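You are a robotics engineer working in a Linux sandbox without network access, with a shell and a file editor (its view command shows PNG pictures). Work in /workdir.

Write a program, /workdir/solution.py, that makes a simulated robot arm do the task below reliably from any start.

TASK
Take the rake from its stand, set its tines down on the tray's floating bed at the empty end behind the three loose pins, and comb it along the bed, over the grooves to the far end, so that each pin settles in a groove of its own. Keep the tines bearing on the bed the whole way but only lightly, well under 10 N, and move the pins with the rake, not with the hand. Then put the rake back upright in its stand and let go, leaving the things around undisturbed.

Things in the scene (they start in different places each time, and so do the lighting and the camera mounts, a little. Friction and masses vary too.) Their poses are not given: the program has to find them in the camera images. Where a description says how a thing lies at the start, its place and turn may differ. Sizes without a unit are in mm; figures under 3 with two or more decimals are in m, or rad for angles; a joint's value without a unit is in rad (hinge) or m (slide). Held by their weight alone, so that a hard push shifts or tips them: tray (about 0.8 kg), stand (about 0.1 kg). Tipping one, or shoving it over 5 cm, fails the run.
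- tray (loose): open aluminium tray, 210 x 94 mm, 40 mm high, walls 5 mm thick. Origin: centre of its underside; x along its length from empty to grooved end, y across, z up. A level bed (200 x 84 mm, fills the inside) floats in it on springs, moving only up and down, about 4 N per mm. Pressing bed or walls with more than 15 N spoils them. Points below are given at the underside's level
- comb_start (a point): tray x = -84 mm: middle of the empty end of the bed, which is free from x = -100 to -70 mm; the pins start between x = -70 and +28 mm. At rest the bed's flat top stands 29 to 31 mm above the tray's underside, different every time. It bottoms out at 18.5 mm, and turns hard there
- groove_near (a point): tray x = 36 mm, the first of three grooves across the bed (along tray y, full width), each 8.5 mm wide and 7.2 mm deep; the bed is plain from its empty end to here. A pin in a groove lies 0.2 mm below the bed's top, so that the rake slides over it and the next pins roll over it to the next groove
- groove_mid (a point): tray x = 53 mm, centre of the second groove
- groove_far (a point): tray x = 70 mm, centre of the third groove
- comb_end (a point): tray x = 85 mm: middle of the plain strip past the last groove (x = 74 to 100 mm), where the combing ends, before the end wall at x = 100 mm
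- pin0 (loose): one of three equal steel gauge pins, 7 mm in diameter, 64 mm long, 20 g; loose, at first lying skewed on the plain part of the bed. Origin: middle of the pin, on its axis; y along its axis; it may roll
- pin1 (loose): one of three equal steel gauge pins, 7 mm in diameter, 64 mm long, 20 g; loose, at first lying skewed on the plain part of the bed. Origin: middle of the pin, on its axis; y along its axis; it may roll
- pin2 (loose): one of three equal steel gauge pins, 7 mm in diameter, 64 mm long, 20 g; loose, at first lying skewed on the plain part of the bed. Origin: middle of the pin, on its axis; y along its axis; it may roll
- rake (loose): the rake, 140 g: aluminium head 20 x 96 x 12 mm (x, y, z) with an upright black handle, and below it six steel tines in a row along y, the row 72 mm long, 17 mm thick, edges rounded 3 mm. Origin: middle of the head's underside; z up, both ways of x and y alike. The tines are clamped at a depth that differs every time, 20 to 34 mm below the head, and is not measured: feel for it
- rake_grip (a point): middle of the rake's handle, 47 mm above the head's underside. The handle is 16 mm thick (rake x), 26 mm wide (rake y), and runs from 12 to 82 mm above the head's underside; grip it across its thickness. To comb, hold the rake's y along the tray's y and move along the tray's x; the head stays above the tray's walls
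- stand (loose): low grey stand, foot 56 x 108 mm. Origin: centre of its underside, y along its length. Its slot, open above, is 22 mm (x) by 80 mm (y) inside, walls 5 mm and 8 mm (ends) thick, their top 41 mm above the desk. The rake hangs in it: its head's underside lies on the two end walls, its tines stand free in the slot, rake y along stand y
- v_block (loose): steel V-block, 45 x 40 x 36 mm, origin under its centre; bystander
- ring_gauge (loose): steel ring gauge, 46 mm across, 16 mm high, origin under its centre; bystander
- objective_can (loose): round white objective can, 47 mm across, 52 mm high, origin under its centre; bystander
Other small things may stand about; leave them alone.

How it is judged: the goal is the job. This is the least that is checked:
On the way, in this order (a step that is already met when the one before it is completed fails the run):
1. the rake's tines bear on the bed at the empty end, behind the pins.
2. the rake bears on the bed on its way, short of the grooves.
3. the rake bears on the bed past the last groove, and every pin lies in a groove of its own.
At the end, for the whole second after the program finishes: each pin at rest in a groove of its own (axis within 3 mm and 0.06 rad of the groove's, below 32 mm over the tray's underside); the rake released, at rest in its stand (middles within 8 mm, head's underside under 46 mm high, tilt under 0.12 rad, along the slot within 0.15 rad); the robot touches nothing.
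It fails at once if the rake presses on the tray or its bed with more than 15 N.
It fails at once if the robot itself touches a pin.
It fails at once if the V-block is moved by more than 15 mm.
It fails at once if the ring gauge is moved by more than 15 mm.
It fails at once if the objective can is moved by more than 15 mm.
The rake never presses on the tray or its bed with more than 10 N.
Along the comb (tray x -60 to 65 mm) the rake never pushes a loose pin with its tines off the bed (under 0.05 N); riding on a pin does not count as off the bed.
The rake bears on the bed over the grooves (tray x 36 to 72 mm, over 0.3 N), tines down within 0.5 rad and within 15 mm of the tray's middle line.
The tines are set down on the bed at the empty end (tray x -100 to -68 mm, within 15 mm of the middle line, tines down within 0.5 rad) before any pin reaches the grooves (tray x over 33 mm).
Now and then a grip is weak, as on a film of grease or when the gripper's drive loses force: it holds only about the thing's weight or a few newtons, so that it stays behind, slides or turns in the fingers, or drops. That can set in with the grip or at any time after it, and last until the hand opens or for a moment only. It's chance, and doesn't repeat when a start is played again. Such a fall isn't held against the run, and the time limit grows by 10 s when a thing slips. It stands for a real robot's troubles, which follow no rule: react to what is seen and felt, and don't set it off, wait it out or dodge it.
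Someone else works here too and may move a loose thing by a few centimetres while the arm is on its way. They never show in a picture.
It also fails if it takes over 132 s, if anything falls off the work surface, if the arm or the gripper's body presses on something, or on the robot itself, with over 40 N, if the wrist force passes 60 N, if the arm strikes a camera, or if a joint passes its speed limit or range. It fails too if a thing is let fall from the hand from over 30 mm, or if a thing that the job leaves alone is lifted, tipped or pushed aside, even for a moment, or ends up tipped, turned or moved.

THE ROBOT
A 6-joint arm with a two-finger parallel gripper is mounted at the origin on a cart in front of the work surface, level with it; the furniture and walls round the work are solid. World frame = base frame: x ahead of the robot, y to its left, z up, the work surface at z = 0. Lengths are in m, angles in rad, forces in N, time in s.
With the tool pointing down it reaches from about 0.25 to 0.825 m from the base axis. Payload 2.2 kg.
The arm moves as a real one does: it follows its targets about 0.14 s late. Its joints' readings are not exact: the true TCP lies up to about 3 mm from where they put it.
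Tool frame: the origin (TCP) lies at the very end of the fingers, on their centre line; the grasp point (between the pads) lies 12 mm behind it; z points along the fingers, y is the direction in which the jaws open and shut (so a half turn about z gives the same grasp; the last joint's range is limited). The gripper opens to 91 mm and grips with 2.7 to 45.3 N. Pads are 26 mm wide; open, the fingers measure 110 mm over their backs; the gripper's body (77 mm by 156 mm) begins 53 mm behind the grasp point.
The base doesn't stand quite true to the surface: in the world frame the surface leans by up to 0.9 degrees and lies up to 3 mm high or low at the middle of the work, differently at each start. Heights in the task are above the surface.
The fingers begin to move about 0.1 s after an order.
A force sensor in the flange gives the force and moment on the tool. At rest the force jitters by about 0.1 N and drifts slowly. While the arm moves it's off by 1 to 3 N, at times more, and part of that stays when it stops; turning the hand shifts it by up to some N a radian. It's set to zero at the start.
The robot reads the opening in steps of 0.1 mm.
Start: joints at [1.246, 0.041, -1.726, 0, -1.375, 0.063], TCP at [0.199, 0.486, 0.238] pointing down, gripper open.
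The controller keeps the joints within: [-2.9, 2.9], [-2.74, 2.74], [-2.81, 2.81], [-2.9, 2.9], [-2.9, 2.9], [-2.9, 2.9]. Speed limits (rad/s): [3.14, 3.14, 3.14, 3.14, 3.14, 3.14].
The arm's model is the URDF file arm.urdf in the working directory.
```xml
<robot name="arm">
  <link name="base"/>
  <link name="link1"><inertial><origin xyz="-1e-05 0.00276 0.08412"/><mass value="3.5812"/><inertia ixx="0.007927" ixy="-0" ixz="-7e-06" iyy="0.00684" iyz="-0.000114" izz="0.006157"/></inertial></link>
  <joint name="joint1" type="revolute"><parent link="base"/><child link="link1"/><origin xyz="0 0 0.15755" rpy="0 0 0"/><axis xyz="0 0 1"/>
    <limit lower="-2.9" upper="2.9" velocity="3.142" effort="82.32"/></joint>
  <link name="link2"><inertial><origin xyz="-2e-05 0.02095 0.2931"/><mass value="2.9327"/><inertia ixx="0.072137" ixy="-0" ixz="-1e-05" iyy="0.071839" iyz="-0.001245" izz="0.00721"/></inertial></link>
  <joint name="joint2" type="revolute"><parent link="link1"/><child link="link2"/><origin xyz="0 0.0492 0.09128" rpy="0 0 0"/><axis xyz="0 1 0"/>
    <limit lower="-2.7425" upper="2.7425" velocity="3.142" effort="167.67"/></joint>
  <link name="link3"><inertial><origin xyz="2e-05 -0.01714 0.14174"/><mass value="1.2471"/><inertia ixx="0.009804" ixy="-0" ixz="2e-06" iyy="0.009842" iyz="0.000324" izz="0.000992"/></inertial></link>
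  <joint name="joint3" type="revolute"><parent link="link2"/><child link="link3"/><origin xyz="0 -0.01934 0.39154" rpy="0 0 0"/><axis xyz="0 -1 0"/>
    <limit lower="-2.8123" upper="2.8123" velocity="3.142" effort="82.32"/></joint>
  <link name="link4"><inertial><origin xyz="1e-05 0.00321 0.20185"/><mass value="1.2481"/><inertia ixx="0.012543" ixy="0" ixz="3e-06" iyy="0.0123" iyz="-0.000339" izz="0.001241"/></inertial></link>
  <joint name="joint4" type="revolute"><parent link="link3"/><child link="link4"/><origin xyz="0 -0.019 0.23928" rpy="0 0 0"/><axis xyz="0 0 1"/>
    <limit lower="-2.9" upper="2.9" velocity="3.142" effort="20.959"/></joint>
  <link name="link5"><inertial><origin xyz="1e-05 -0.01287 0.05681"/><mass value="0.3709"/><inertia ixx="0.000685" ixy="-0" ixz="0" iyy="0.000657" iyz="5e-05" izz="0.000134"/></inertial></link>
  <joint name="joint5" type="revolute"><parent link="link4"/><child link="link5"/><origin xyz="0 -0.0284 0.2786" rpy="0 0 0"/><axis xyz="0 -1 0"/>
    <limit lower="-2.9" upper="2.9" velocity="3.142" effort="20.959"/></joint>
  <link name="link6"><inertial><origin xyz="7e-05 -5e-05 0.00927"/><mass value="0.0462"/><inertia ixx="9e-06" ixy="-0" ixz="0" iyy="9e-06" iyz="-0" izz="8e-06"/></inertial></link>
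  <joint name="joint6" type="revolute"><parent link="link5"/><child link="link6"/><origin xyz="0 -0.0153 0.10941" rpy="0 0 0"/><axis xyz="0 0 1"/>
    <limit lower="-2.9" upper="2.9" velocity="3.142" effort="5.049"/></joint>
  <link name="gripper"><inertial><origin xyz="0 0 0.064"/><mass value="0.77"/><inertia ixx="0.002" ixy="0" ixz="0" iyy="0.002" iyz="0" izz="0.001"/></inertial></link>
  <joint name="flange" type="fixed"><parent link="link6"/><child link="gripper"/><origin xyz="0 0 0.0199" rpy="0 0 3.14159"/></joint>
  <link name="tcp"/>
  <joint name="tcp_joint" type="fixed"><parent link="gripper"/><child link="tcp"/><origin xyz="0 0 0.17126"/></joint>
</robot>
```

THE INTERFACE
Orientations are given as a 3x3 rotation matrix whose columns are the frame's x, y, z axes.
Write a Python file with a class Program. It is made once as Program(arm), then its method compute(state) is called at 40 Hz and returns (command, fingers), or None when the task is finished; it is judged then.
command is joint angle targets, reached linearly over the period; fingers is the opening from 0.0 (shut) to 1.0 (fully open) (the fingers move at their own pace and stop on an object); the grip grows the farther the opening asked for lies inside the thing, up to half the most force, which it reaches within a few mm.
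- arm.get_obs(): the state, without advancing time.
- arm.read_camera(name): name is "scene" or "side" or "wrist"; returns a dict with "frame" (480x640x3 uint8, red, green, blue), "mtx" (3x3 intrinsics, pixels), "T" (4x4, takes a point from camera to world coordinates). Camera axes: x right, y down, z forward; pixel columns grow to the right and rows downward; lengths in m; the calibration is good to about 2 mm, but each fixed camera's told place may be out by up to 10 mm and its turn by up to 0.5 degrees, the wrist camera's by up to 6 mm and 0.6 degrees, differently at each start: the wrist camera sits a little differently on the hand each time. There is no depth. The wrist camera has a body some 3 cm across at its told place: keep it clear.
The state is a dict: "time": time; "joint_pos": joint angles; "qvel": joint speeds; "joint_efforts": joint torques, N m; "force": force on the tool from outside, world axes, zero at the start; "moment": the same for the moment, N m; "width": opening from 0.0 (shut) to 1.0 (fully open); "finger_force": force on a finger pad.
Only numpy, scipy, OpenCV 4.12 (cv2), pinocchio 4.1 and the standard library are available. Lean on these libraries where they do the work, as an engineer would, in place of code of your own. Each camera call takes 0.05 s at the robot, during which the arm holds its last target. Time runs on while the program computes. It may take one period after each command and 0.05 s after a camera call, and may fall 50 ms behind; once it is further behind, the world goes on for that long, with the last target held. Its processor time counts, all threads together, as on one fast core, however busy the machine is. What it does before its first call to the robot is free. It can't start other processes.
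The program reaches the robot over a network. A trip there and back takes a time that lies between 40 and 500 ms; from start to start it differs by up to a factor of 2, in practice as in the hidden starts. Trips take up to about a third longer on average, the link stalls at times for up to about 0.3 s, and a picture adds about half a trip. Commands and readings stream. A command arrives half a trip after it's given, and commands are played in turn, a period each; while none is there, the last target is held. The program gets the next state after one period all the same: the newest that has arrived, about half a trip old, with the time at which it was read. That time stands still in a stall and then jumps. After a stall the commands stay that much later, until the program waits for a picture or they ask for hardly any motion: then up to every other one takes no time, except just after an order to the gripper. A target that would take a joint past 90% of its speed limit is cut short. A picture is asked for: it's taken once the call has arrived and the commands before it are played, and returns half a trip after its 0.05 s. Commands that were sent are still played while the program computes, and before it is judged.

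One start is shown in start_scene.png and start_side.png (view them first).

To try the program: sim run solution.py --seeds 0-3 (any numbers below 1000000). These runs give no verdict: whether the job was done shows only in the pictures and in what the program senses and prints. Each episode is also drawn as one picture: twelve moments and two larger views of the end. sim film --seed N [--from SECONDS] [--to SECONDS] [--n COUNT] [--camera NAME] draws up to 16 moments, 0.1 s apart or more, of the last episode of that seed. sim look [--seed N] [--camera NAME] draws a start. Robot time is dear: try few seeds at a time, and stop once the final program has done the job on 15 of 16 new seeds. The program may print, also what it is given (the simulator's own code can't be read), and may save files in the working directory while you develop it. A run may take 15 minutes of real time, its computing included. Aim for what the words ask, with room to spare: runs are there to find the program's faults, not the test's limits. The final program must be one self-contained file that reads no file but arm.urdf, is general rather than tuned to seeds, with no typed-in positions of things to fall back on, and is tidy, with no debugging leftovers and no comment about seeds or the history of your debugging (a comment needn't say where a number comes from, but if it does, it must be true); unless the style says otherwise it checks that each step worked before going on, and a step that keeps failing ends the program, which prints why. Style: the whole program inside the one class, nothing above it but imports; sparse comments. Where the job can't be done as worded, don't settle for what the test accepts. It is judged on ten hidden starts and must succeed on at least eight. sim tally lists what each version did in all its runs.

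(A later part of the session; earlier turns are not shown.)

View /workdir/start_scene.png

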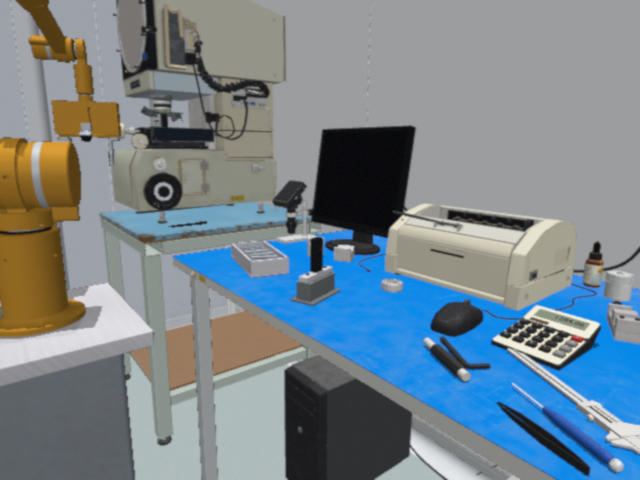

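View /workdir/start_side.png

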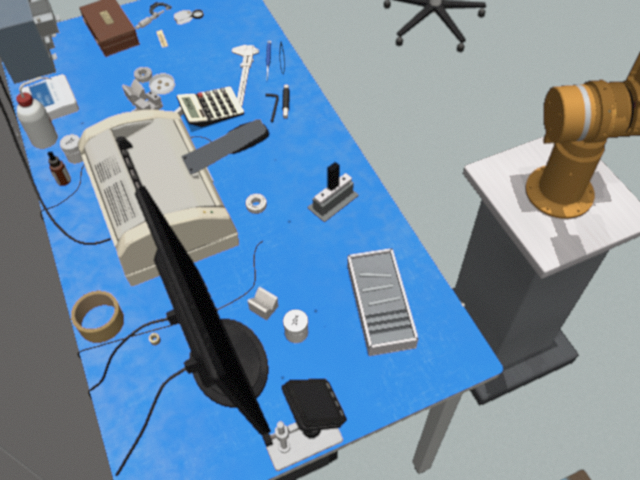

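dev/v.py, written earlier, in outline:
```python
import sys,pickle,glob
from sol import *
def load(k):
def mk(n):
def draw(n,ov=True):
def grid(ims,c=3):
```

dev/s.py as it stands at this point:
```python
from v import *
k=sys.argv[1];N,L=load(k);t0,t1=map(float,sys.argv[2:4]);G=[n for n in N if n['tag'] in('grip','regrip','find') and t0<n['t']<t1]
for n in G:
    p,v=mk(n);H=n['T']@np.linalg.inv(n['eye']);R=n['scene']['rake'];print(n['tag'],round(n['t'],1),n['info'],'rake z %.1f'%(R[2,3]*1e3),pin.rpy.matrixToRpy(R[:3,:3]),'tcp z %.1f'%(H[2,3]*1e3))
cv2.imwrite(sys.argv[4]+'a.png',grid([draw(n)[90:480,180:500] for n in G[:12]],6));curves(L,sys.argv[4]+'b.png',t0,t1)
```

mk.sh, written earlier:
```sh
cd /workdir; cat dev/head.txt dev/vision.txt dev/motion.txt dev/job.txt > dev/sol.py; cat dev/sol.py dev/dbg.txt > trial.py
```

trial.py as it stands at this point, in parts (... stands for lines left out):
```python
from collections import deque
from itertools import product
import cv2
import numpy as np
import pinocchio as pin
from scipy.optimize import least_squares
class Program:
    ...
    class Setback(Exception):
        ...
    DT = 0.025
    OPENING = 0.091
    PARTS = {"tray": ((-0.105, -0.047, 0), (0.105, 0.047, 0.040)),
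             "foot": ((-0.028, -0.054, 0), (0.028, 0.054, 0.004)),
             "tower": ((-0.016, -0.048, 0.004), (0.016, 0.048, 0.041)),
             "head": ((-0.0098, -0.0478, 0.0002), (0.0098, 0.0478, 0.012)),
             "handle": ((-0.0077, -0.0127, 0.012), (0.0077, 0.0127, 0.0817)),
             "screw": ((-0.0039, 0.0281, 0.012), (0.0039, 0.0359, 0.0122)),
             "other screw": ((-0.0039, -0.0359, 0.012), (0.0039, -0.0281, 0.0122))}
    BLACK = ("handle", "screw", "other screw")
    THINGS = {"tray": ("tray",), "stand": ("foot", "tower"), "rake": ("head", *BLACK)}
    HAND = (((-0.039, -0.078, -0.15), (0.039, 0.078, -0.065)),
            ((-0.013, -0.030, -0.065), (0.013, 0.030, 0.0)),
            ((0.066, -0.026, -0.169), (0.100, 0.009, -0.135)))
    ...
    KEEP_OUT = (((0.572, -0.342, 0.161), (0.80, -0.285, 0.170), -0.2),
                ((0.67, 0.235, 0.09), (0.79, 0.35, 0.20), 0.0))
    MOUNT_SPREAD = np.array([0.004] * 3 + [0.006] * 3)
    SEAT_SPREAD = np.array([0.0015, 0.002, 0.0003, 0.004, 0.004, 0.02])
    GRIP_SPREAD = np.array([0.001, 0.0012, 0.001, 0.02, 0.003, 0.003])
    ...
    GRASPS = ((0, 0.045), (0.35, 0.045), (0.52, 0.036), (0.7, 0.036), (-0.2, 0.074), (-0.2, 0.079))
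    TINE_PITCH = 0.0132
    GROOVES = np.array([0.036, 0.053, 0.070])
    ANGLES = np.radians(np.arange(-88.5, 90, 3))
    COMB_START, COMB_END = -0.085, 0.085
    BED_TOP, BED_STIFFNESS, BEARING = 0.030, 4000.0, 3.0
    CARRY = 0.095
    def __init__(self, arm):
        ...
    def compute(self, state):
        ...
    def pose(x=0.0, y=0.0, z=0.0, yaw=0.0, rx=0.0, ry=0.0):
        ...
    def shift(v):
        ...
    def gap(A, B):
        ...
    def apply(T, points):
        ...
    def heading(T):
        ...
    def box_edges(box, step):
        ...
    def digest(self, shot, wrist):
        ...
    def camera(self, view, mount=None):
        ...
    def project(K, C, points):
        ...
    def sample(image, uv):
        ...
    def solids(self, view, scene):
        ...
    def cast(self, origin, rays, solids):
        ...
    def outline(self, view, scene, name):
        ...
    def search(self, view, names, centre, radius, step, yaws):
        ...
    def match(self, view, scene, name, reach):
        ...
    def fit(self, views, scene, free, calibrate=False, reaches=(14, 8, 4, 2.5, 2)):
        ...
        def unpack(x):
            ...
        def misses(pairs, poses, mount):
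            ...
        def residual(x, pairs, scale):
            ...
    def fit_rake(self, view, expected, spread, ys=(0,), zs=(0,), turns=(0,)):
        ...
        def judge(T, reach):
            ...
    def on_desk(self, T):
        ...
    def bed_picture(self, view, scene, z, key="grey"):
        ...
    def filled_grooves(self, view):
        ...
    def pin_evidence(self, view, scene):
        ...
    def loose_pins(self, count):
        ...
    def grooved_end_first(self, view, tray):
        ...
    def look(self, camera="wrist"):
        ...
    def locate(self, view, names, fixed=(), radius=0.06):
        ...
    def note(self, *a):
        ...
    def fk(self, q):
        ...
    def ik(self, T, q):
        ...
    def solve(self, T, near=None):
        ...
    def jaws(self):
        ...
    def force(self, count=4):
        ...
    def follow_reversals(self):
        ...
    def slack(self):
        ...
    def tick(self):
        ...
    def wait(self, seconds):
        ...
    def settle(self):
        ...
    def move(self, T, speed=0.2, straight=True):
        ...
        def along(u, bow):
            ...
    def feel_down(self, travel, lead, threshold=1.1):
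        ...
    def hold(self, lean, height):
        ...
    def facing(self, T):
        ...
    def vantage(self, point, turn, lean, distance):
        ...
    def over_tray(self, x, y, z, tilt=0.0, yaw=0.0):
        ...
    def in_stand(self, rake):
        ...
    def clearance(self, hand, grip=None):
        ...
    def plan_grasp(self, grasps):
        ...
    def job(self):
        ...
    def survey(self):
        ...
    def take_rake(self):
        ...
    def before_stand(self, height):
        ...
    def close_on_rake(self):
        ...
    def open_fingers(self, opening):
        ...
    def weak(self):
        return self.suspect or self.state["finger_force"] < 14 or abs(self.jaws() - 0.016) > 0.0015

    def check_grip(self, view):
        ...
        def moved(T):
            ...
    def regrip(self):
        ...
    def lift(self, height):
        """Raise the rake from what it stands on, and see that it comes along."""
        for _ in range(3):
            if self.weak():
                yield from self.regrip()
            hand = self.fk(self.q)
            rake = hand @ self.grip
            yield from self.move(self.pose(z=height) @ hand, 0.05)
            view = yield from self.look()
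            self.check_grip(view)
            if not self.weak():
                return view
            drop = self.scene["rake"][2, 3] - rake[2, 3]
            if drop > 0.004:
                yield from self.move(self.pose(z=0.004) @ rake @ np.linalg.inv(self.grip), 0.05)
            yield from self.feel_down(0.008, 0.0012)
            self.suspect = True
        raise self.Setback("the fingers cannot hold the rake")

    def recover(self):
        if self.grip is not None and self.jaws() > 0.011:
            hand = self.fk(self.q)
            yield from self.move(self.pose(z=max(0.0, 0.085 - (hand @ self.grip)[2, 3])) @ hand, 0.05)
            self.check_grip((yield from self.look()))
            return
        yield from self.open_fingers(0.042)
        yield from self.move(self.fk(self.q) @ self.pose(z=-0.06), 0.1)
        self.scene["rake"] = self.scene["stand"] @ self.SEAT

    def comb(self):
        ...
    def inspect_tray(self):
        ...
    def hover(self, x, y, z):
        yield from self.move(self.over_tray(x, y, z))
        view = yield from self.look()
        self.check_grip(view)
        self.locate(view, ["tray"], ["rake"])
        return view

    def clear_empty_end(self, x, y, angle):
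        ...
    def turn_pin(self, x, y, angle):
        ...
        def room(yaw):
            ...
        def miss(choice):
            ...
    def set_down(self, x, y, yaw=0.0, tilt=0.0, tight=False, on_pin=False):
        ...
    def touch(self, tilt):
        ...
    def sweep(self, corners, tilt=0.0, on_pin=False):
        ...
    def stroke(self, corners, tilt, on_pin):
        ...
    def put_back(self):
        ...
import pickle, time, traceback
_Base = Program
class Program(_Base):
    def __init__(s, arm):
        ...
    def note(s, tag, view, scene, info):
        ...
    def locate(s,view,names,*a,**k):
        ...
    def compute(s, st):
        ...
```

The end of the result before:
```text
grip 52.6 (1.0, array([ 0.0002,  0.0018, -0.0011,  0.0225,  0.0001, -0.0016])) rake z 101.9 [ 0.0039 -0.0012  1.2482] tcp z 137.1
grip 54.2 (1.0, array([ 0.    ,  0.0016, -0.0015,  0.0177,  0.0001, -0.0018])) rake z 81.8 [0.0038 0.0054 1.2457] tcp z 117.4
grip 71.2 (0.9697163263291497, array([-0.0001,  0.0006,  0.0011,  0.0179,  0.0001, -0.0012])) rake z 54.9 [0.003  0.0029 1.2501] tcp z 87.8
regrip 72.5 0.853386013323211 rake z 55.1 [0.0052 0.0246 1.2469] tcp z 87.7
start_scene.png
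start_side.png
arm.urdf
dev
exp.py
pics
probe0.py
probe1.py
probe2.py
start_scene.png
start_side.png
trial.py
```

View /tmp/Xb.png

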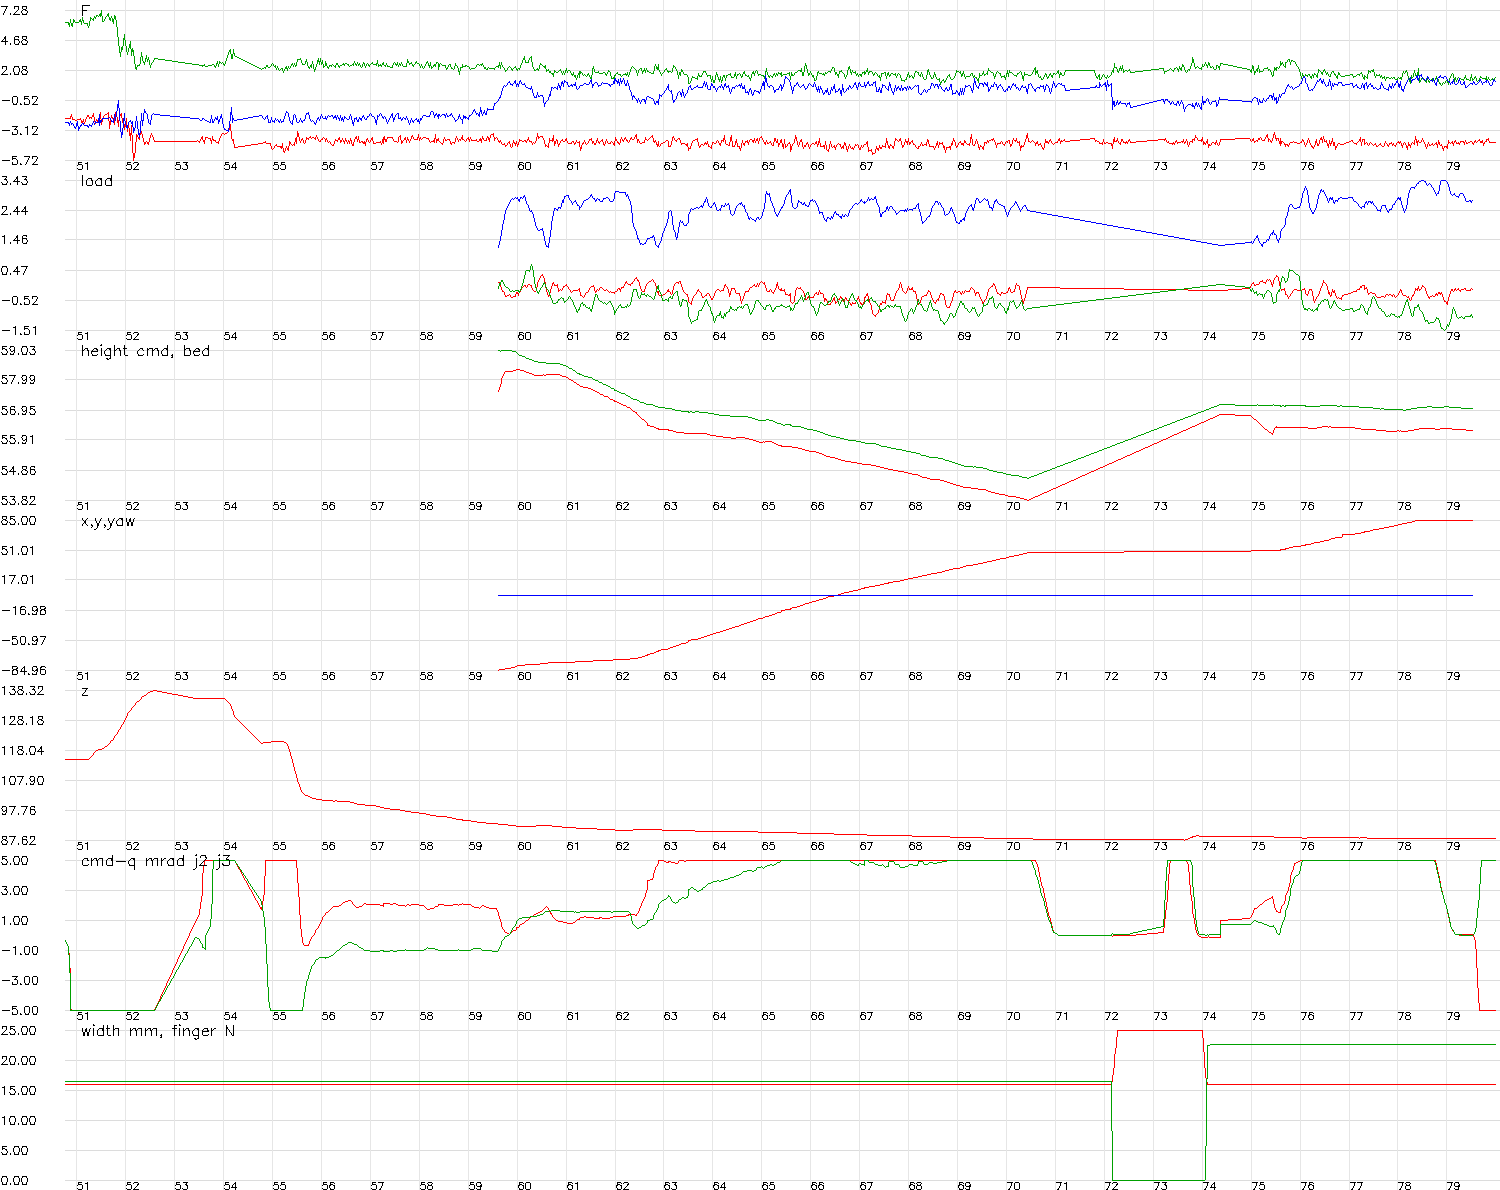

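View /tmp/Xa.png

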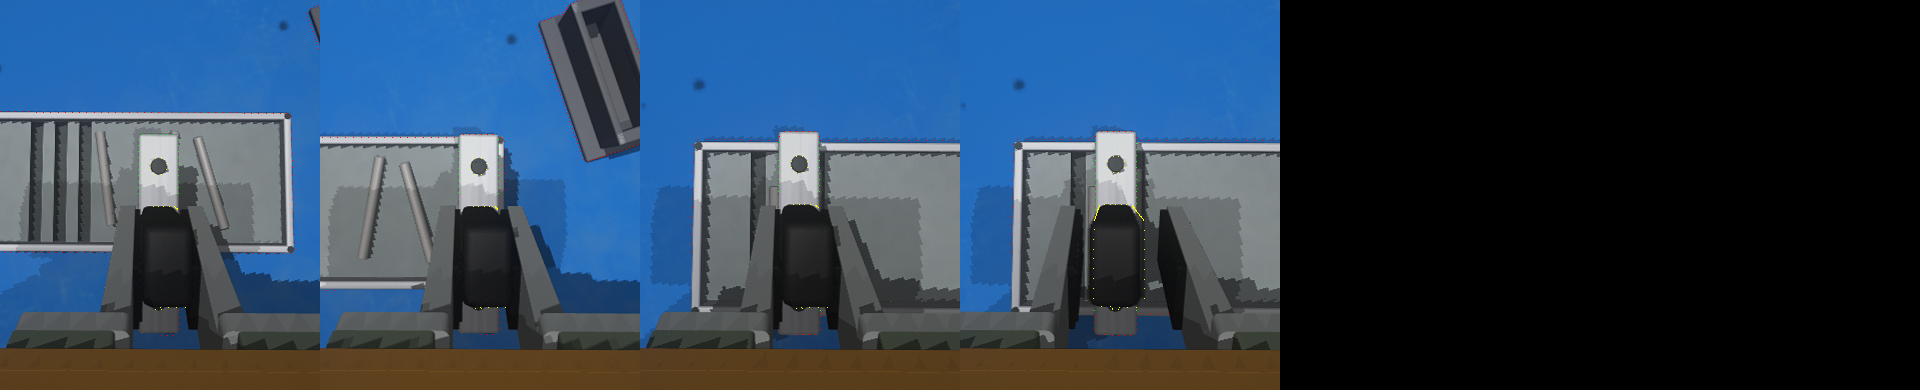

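```bash
cd /workdir && cat > dev/f1.py <<'E'
from v import *
for f in sorted(glob.glob('dev/d/r*'))[int(sys.argv[1]):]:
    N,L=pickle.load(open(f,'rb'));o=[];last=-9
    for i,l in enumerate(L[:-3]):
        if abs(l['finger_force']-last)>1 and abs(l['finger_force']-L[i+3]['finger_force'])<.5: last=l['finger_force'];o.append('%.1f:%.1f(%s)'%(l['time'],last,l['where'].split('/')[-3:][0]))
    print(f[-9:],' '.join(o[1:]))
E
python dev/f1.py 0; python - <<'E'
import sys;sys.path.insert(0,'/workdir/dev')
import os;os.chdir('/workdir')
from v import *
N,L=load('766336');curves(L,'/tmp/b.png',12,52)
for n in N:
    if n['tag'] in('grip','close'):print(n['t'],n['info'])
E
```

View /tmp/b.png

```text
875089.pk 13.3:22.5(job) 50.7:0.2(put_back)
253211.pk 14.2:22.6(job) 58.2:0.0(job)
620988.pk 15.3:22.1(job) 41.6:0.0(job)
650499.pk 
951825.pk 15.0:22.6(job) 75.8:0.0(job)
275178.pk 15.4:22.2(job) 118.1:0.0(job)
412802.pk 15.3:22.6(job) 119.9:0.0(job)
694097.pk 15.1:22.6(job)
866086.pk 15.5:22.5(job) 92.0:0.4(job)
979975.pk 14.4:22.6(job) 96.1:0.1(job)
076196.pk 15.7:22.6(job) 85.2:0.0(job)
206602.pk 15.5:22.6(job) 17.1:25.4(take_rake) 17.7:30.3(hover) 17.9:22.6(hover) 66.9:0.0(job)
262666.pk 16.9:22.6(job)
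273241.pk 15.9:22.6(job) 121.4:0.0(job)
558126.pk 15.1:22.6(job) 53.9:0.0(job)
566439.pk 17.0:23.0(job) 60.8:0.0(job)
571896.pk 16.7:23.1(job) 67.5:0.0(job)
644081.pk 14.4:22.6(job) 55.3:0.0(job)
649214.pk 16.0:22.6(job) 58.4:0.0(job)
677225.pk 16.1:22.6(job)
705700.pk 14.9:22.6(job) 54.0:0.4(job)
714004.pk 14.0:23.0(job) 51.5:0.0(job)
739579.pk 14.6:22.6(job) 65.6:0.0(sweep) 67.5:22.6(sweep) 73.2:0.0(lift) 75.3:22.7(lift) 124.2:0.0(job)
766929.pk 15.3:22.6(job) 56.7:0.0(job)
780859.pk 15.8:22.7(job) 121.3:0.0(job)
714509.pk 16.3:22.6(job) 64.3:0.0(job)
717543.pk 16.0:22.8(job) 65.2:0.0(job)
766336.pk 14.7:22.6(job) 15.0:16.6(look) 72.2:0.0(sweep) 74.1:22.4(sweep) 91.6:0.0(job)
15.075 (0.9695100380011922, array([ 0.0012,  0.0006, -0.0003,  0.0016, -0.0003, -0.0017]))
16.575 (0.9101867048761769, array([ 0.0004,  0.0007, -0.0015,  0.0124,  0.    , -0.0023]))
18.7333 (0.8924208619285201, array([ 0.0001,  0.0008, -0.0026,  0.0088,  0.0001, -0.0024]))
20.3917 (0.9058949153472052, array([ 0.0004,  0.0007, -0.0023,  0.0091,  0.0001, -0.0021]))
26.475 (0.856091903667749, array([ 0.0003,  0.0019, -0.0015,  0.0226,  0.0001, -0.0025]))
28.075 (0.865436222574844, array([ 0.0005,  0.0019, -0.0016,  0.0216,  0.0002, -0.0025]))
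49.95 (0.9679775705169944, array([ 0.0002,  0.0017, -0.0019,  0.0168,  0.0001, -0.001 ]))
52.5833 (1.0, array([ 0.0002,  0.0018, -0.0011,  0.0225,  0.0001, -0.0016]))
54.225 (1.0, array([ 0.    ,  0.0016, -0.0015,  0.0177,  0.0001, -0.0018]))
71.2 (0.9697163263291497, array([-0.0001,  0.0006,  0.0011,  0.0179,  0.0001, -0.0012]))
74.3667 (0.9959123129796748, array([ 0.0009, -0.0001,  0.0001,  0.0026, -0.0002, -0.0018]))
80.1667 (0.9698943087868773, array([ 0.0001, -0.    ,  0.0002,  0.0004,  0.    , -0.0021]))
81.6083 (0.9697821150276262, array([ 0.0001,  0.0002, -0.0003,  0.0017,  0.    , -0.0017]))
83.7583 (0.9699077948858972, array([ 0.0002, -0.    ,  0.0001,  0.0016,  0.    , -0.0019]))
```

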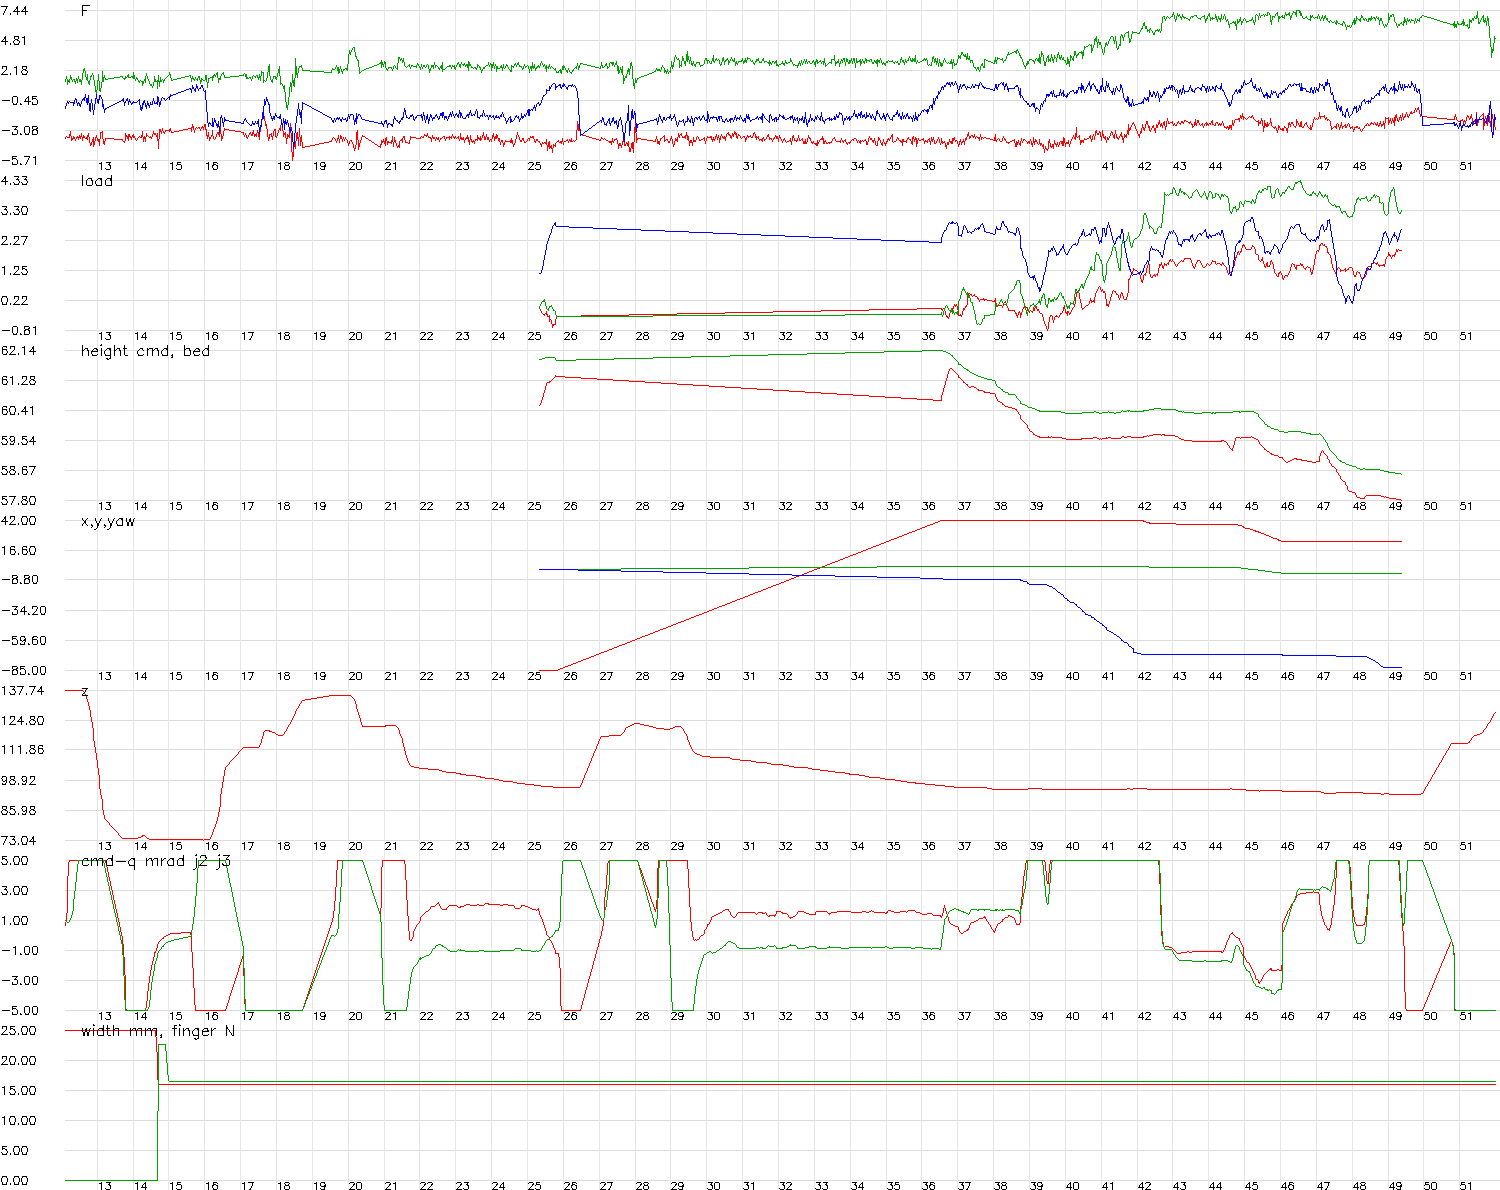

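```bash
cd /workdir && python - <<'E'
j=open('dev/job.txt').read()
j=j.replace('self.state["finger_force"] < 14','self.state["finger_force"] < 20')
j=j.replace('''        if self.grip is not None and self.jaws() > 0.011:
            hand = self.fk(self.q)
            yield from self.move(self.pose(z=max(0.0, 0.085 - (hand @ self.grip)[2, 3])) @ hand, 0.05)
            self.check_grip((yield from self.look()))
            return
''','''        if self.grip is not None and self.jaws() > 0.011:
            self.check_grip((yield from self.look()))
            if self.rake_is_down():
                yield from self.lift(0.085 - self.scene["rake"][2, 3])
            return
''')
j=j.replace('''    def recover(self):''','''    def rake_is_down(self):
        return self.scene["rake"][2, 3] - self.scene["tray"][2, 3] < 0.072

    def recover(self):''')
j=j.replace('''        self.check_grip(view)
        self.locate(view, ["tray"], ["rake"])''','''        self.check_grip(view)
        if self.rake_is_down():
            raise self.Setback("the rake slid down onto the tray")
        self.locate(view, ["tray"], ["rake"])''')
open('dev/job.txt','w').write(j)
open('dev/inj.txt','w').write('''
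_Dbg=Program
class Program(_Dbg):
    def __init__(s,arm):
        super().__init__(arm); s.plan=list(PLAN); s.loose=None; s.since=None
    def compute(s,st):
        st=dict(st)
        if s.loose is not None and s.fingers==0 or getattr(s,'fake',0)>st['time']: st['finger_force']=22.6
        r=super().compute(st)
        if r is None: return r
        if s.loose is None and s.plan and s.plan[0][0] in s.log[-1]['where'] and s.since is None: s.since=st['time']
        if s.since is not None and st['time']>s.since+s.plan[0][1]:
            s.loose=s.plan.pop(0)[2]; s.since=None; print('%.1f INJECT'%st['time'])
        if s.loose is not None:
            s.loose-=1; s.fake=st['time']+.8
            if s.fingers>0 or s.loose<0: s.loose=None
            else: return r[0],.0165/.091
        return r
''')
E
sh dev/mk.sh; (cat trial.py dev/inj.txt; echo "PLAN=[('take_rake/lift',0,9999),('sweep/stroke',7,9999),('comb/lift',0,9999)]") > inj.py; sim run inj.py --seeds 108 | grep -v drawn;  (cat trial.py dev/inj.txt; echo "PLAN=[('set_down/hover/look',0,9999),('put_back/feel_down',0.5,9999)]") > inj2.py; sim run inj2.py --seeds 109 | grep -v drawn
```

```text
seed 108: ran (77.84 s, 5.33 s of it while the program computed)
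  peaks (forces smoothed over 0.04 s; joint_speed as a share of its limit): {'wrist_N': 6.81, 'joint_speed': 0.59}
  printed:
    10.0 stand moved 11 mm
    15.3 INJECT
    16.3 s: the rake has slipped in the fingers
    24.4 regrip 0.9900919921961271 
    30.3 pins (([0, 0, 0]), ([-0.529, -0.521, -0.535]), ([1.405, 1.389, 0.672]), [[-53.0, -3.0, -74.0], [10.0, -2.0, 77.0], [-22.0, 1.0, -89.0]]) 
    45.2 INJECT
    54.8 s: the rake has slipped in the fingers
    57.2 INJECT
    58.0 regrip 0.9798809391271963 
    62.2 pins (([1, 1, 1]), ([0.264, 0.301, 0.283]), ([], dtype=float64), []) 
    dev/d/r1799222931263.pk combed True minshare {'grip': 0.81, 'locate': 0.89, 'calib': 1.0} lean 0 0.045 1 room 8.0 bed [ 0.06258645 -0.01147071] Fz 1.3..4.4 Fxy 1.9
1 run
seed 109: ran (107.47 s, 6.76 s of it while the program computed)
  peaks (forces smoothed over 0.04 s; joint_speed as a share of its limit): {'wrist_N': 3.27, 'joint_speed': 0.6}
  printed:
    10.6 stand moved 4 mm
    21.8 pins (([0, 0, 0]), ([-0.746, -0.494, -0.716]), ([1.505, 1.329, 1.281]), [[10.0, -3.0, -80.0], [-22.0, 3.0, -89.0], [-53.0, -3.0, 89.0]]) 
    23.6 INJECT
    23.7 s: the rake has slipped in the fingers
    45.9 s: the tines found no bed
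    50.5 regrip 0.7831200783071357 
    56.0 pins (([0, 0, 0]), ([-0.746, -0.716, -0.723]), ([1.5  , 1.294, 1.175]), [[10.0, -2.0, -80.0], [-53.0, -2.0, 89.0], [-22.0, 3.0, -89.0]]) 
    89.5 pins (([1, 1, 1]), ([0.339, 0.386, 0.273]), ([], dtype=float64), []) 
    94.7 INJECT
    dev/d/r1799223018735.pk combed True minshare {'grip': 0.46, 'locate': 0.81, 'calib': 1.0} lean 0 0.045 1 room 8.0 bed [ 0.05960418 -0.00464477] Fz 1.1..4.4 Fxy 1.5
1 run
```

```bash
cd /workdir && python dev/s.py 931263 14 62 /tmp/X;  python dev/s.py 018735 20 110 /tmp/Y; ls -t pics | head -4; python -c "
import cv2,numpy as np
a=cv2.imread('/tmp/Xa.png');b=cv2.imread('/tmp/Ya.png');cv2.imwrite('/tmp/a.png',np.vstack([a,b]))"
```

View /tmp/a.png

View /tmp/Xb.png

View /tmp/Yb.png

```text
grip 16.3 (0.9889677051071871, array([ 0.0017,  0.0004, -0.039 ,  0.0205, -0.0039,  0.0006])) rake z 39.4 [ 0.0133 -0.0083  1.8528] tcp z 111.1
grip 23.2 (0.8137203133527326, array([-0.0001,  0.0017,  0.0016,  0.0185,  0.0004, -0.0018])) rake z 33.1 [ 0.0326 -0.0075  1.8507] tcp z 103.1
regrip 24.4 0.9900919921961271 rake z 39.6 [ 0.0109 -0.0022  1.8598] tcp z 103.1
grip 28.0 (0.9900055310736718, array([ 0.0001, -0.0002,  0.0001, -0.0058,  0.0002, -0.0005])) rake z 78.6 [-0.0048  0.0006  1.8582] tcp z 111.6
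grip 30.3 (1.0, array([-0.    ,  0.001 , -0.0007,  0.0218,  0.0002, -0.0008])) rake z 99.6 [ 0.012  -0.0073  1.4691] tcp z 133.4
grip 31.9 (0.8948382027912589, array([-0.    ,  0.0006, -0.0005,  0.0155,  0.0004, -0.0001])) rake z 87.4 [-0.0155 -0.0067  1.4694] tcp z 121.0
grip 54.8 (0.9852769084806002, array([-0.0012,  0.0018, -0.0219,  0.0332,  0.0062, -0.005 ])) rake z 62.4 [ 0.0133 -0.0099  1.4634] tcp z 117.4
grip 56.7 (0.9851157726775872, array([-0.    ,  0.0002, -0.0005,  0.0032,  0.002 , -0.0017])) rake z 62.2 [ 0.0161 -0.008   1.4618] tcp z 117.8
regrip 58.0 0.9798809391271963 rake z 63.1 [ 0.0111 -0.0074  1.4683] tcp z 117.8
grip 60.9 (0.9958229603271955, array([ 0.    , -0.0002, -0.0002,  0.0071,  0.0003, -0.0006])) rake z 84.1 [0.0086 0.0004 1.4674] tcp z 117.5
grip 21.8 (0.9957141848398107, array([-0.0001,  0.0011, -0.0003,  0.0115,  0.0014, -0.0008])) rake z 98.6 [-0.0047  0.0117  1.451 ] tcp z 131.7
grip 23.7 (0.9504900540128843, array([-0.0001,  0.0002, -0.0118,  0.0652,  0.0051, -0.0006])) rake z 76.5 [0.0465 0.0159 1.4501] tcp z 121.1
grip 46.1 (0.4582569296589401, array([-0.0012,  0.0007,  0.0006, -0.0039,  0.0004, -0.0017])) rake z 38.1 [-0.0089  0.007   1.4481] tcp z 82.1
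grip 48.0 (0.5653474180499346, array([-0.0011, -0.0003,  0.0007, -0.0207,  0.0009, -0.0014])) rake z 38.2 [-0.0257  0.0075  1.4484] tcp z 82.1
regrip 50.5 0.7831200783071357 rake z 58.3 [-0.0099  0.0239  1.4421] tcp z 82.1
grip 54.5 (0.9777643325222618, array([-0.    , -0.0004,  0.0014, -0.0106,  0.001 , -0.0008])) rake z 106.5 [-0.0091  0.0019  1.4413] tcp z 138.0
grip 56.0 (0.878090170129555, array([ 0.    , -0.0002,  0.0006, -0.0028,  0.0012, -0.0008])) rake z 98.0 [0.0047 0.0057 1.451 ] tcp z 130.3
grip 58.0 (0.8353314968071156, array([ 0.    , -0.0001,  0.0003, -0.0019,  0.0013, -0.0004])) rake z 87.5 [-0.0053  0.012   1.4497] tcp z 120.1
grip 87.9 (1.0, array([ 0.    , -0.0004,  0.001 , -0.007 ,  0.001 , -0.0008])) rake z 78.9 [-0.0124  0.0077  1.4471] tcp z 110.9
grip 89.5 (0.8781543661915744, array([ 0.    , -0.0003,  0.0006, -0.0021,  0.0012, -0.0006])) rake z 99.2 [-0.0039  0.0076  1.4475] tcp z 131.5
grip 93.2 (0.976377875788653, array([ 0.0003, -0.0004,  0.0013, -0.0106,  0.0007, -0.0019])) rake z 101.4 [-0.0098  0.0097  1.6794] tcp z 133.0
film_37_109.png
film_36_108.png
film_35_106.png
film_35_102.png
```

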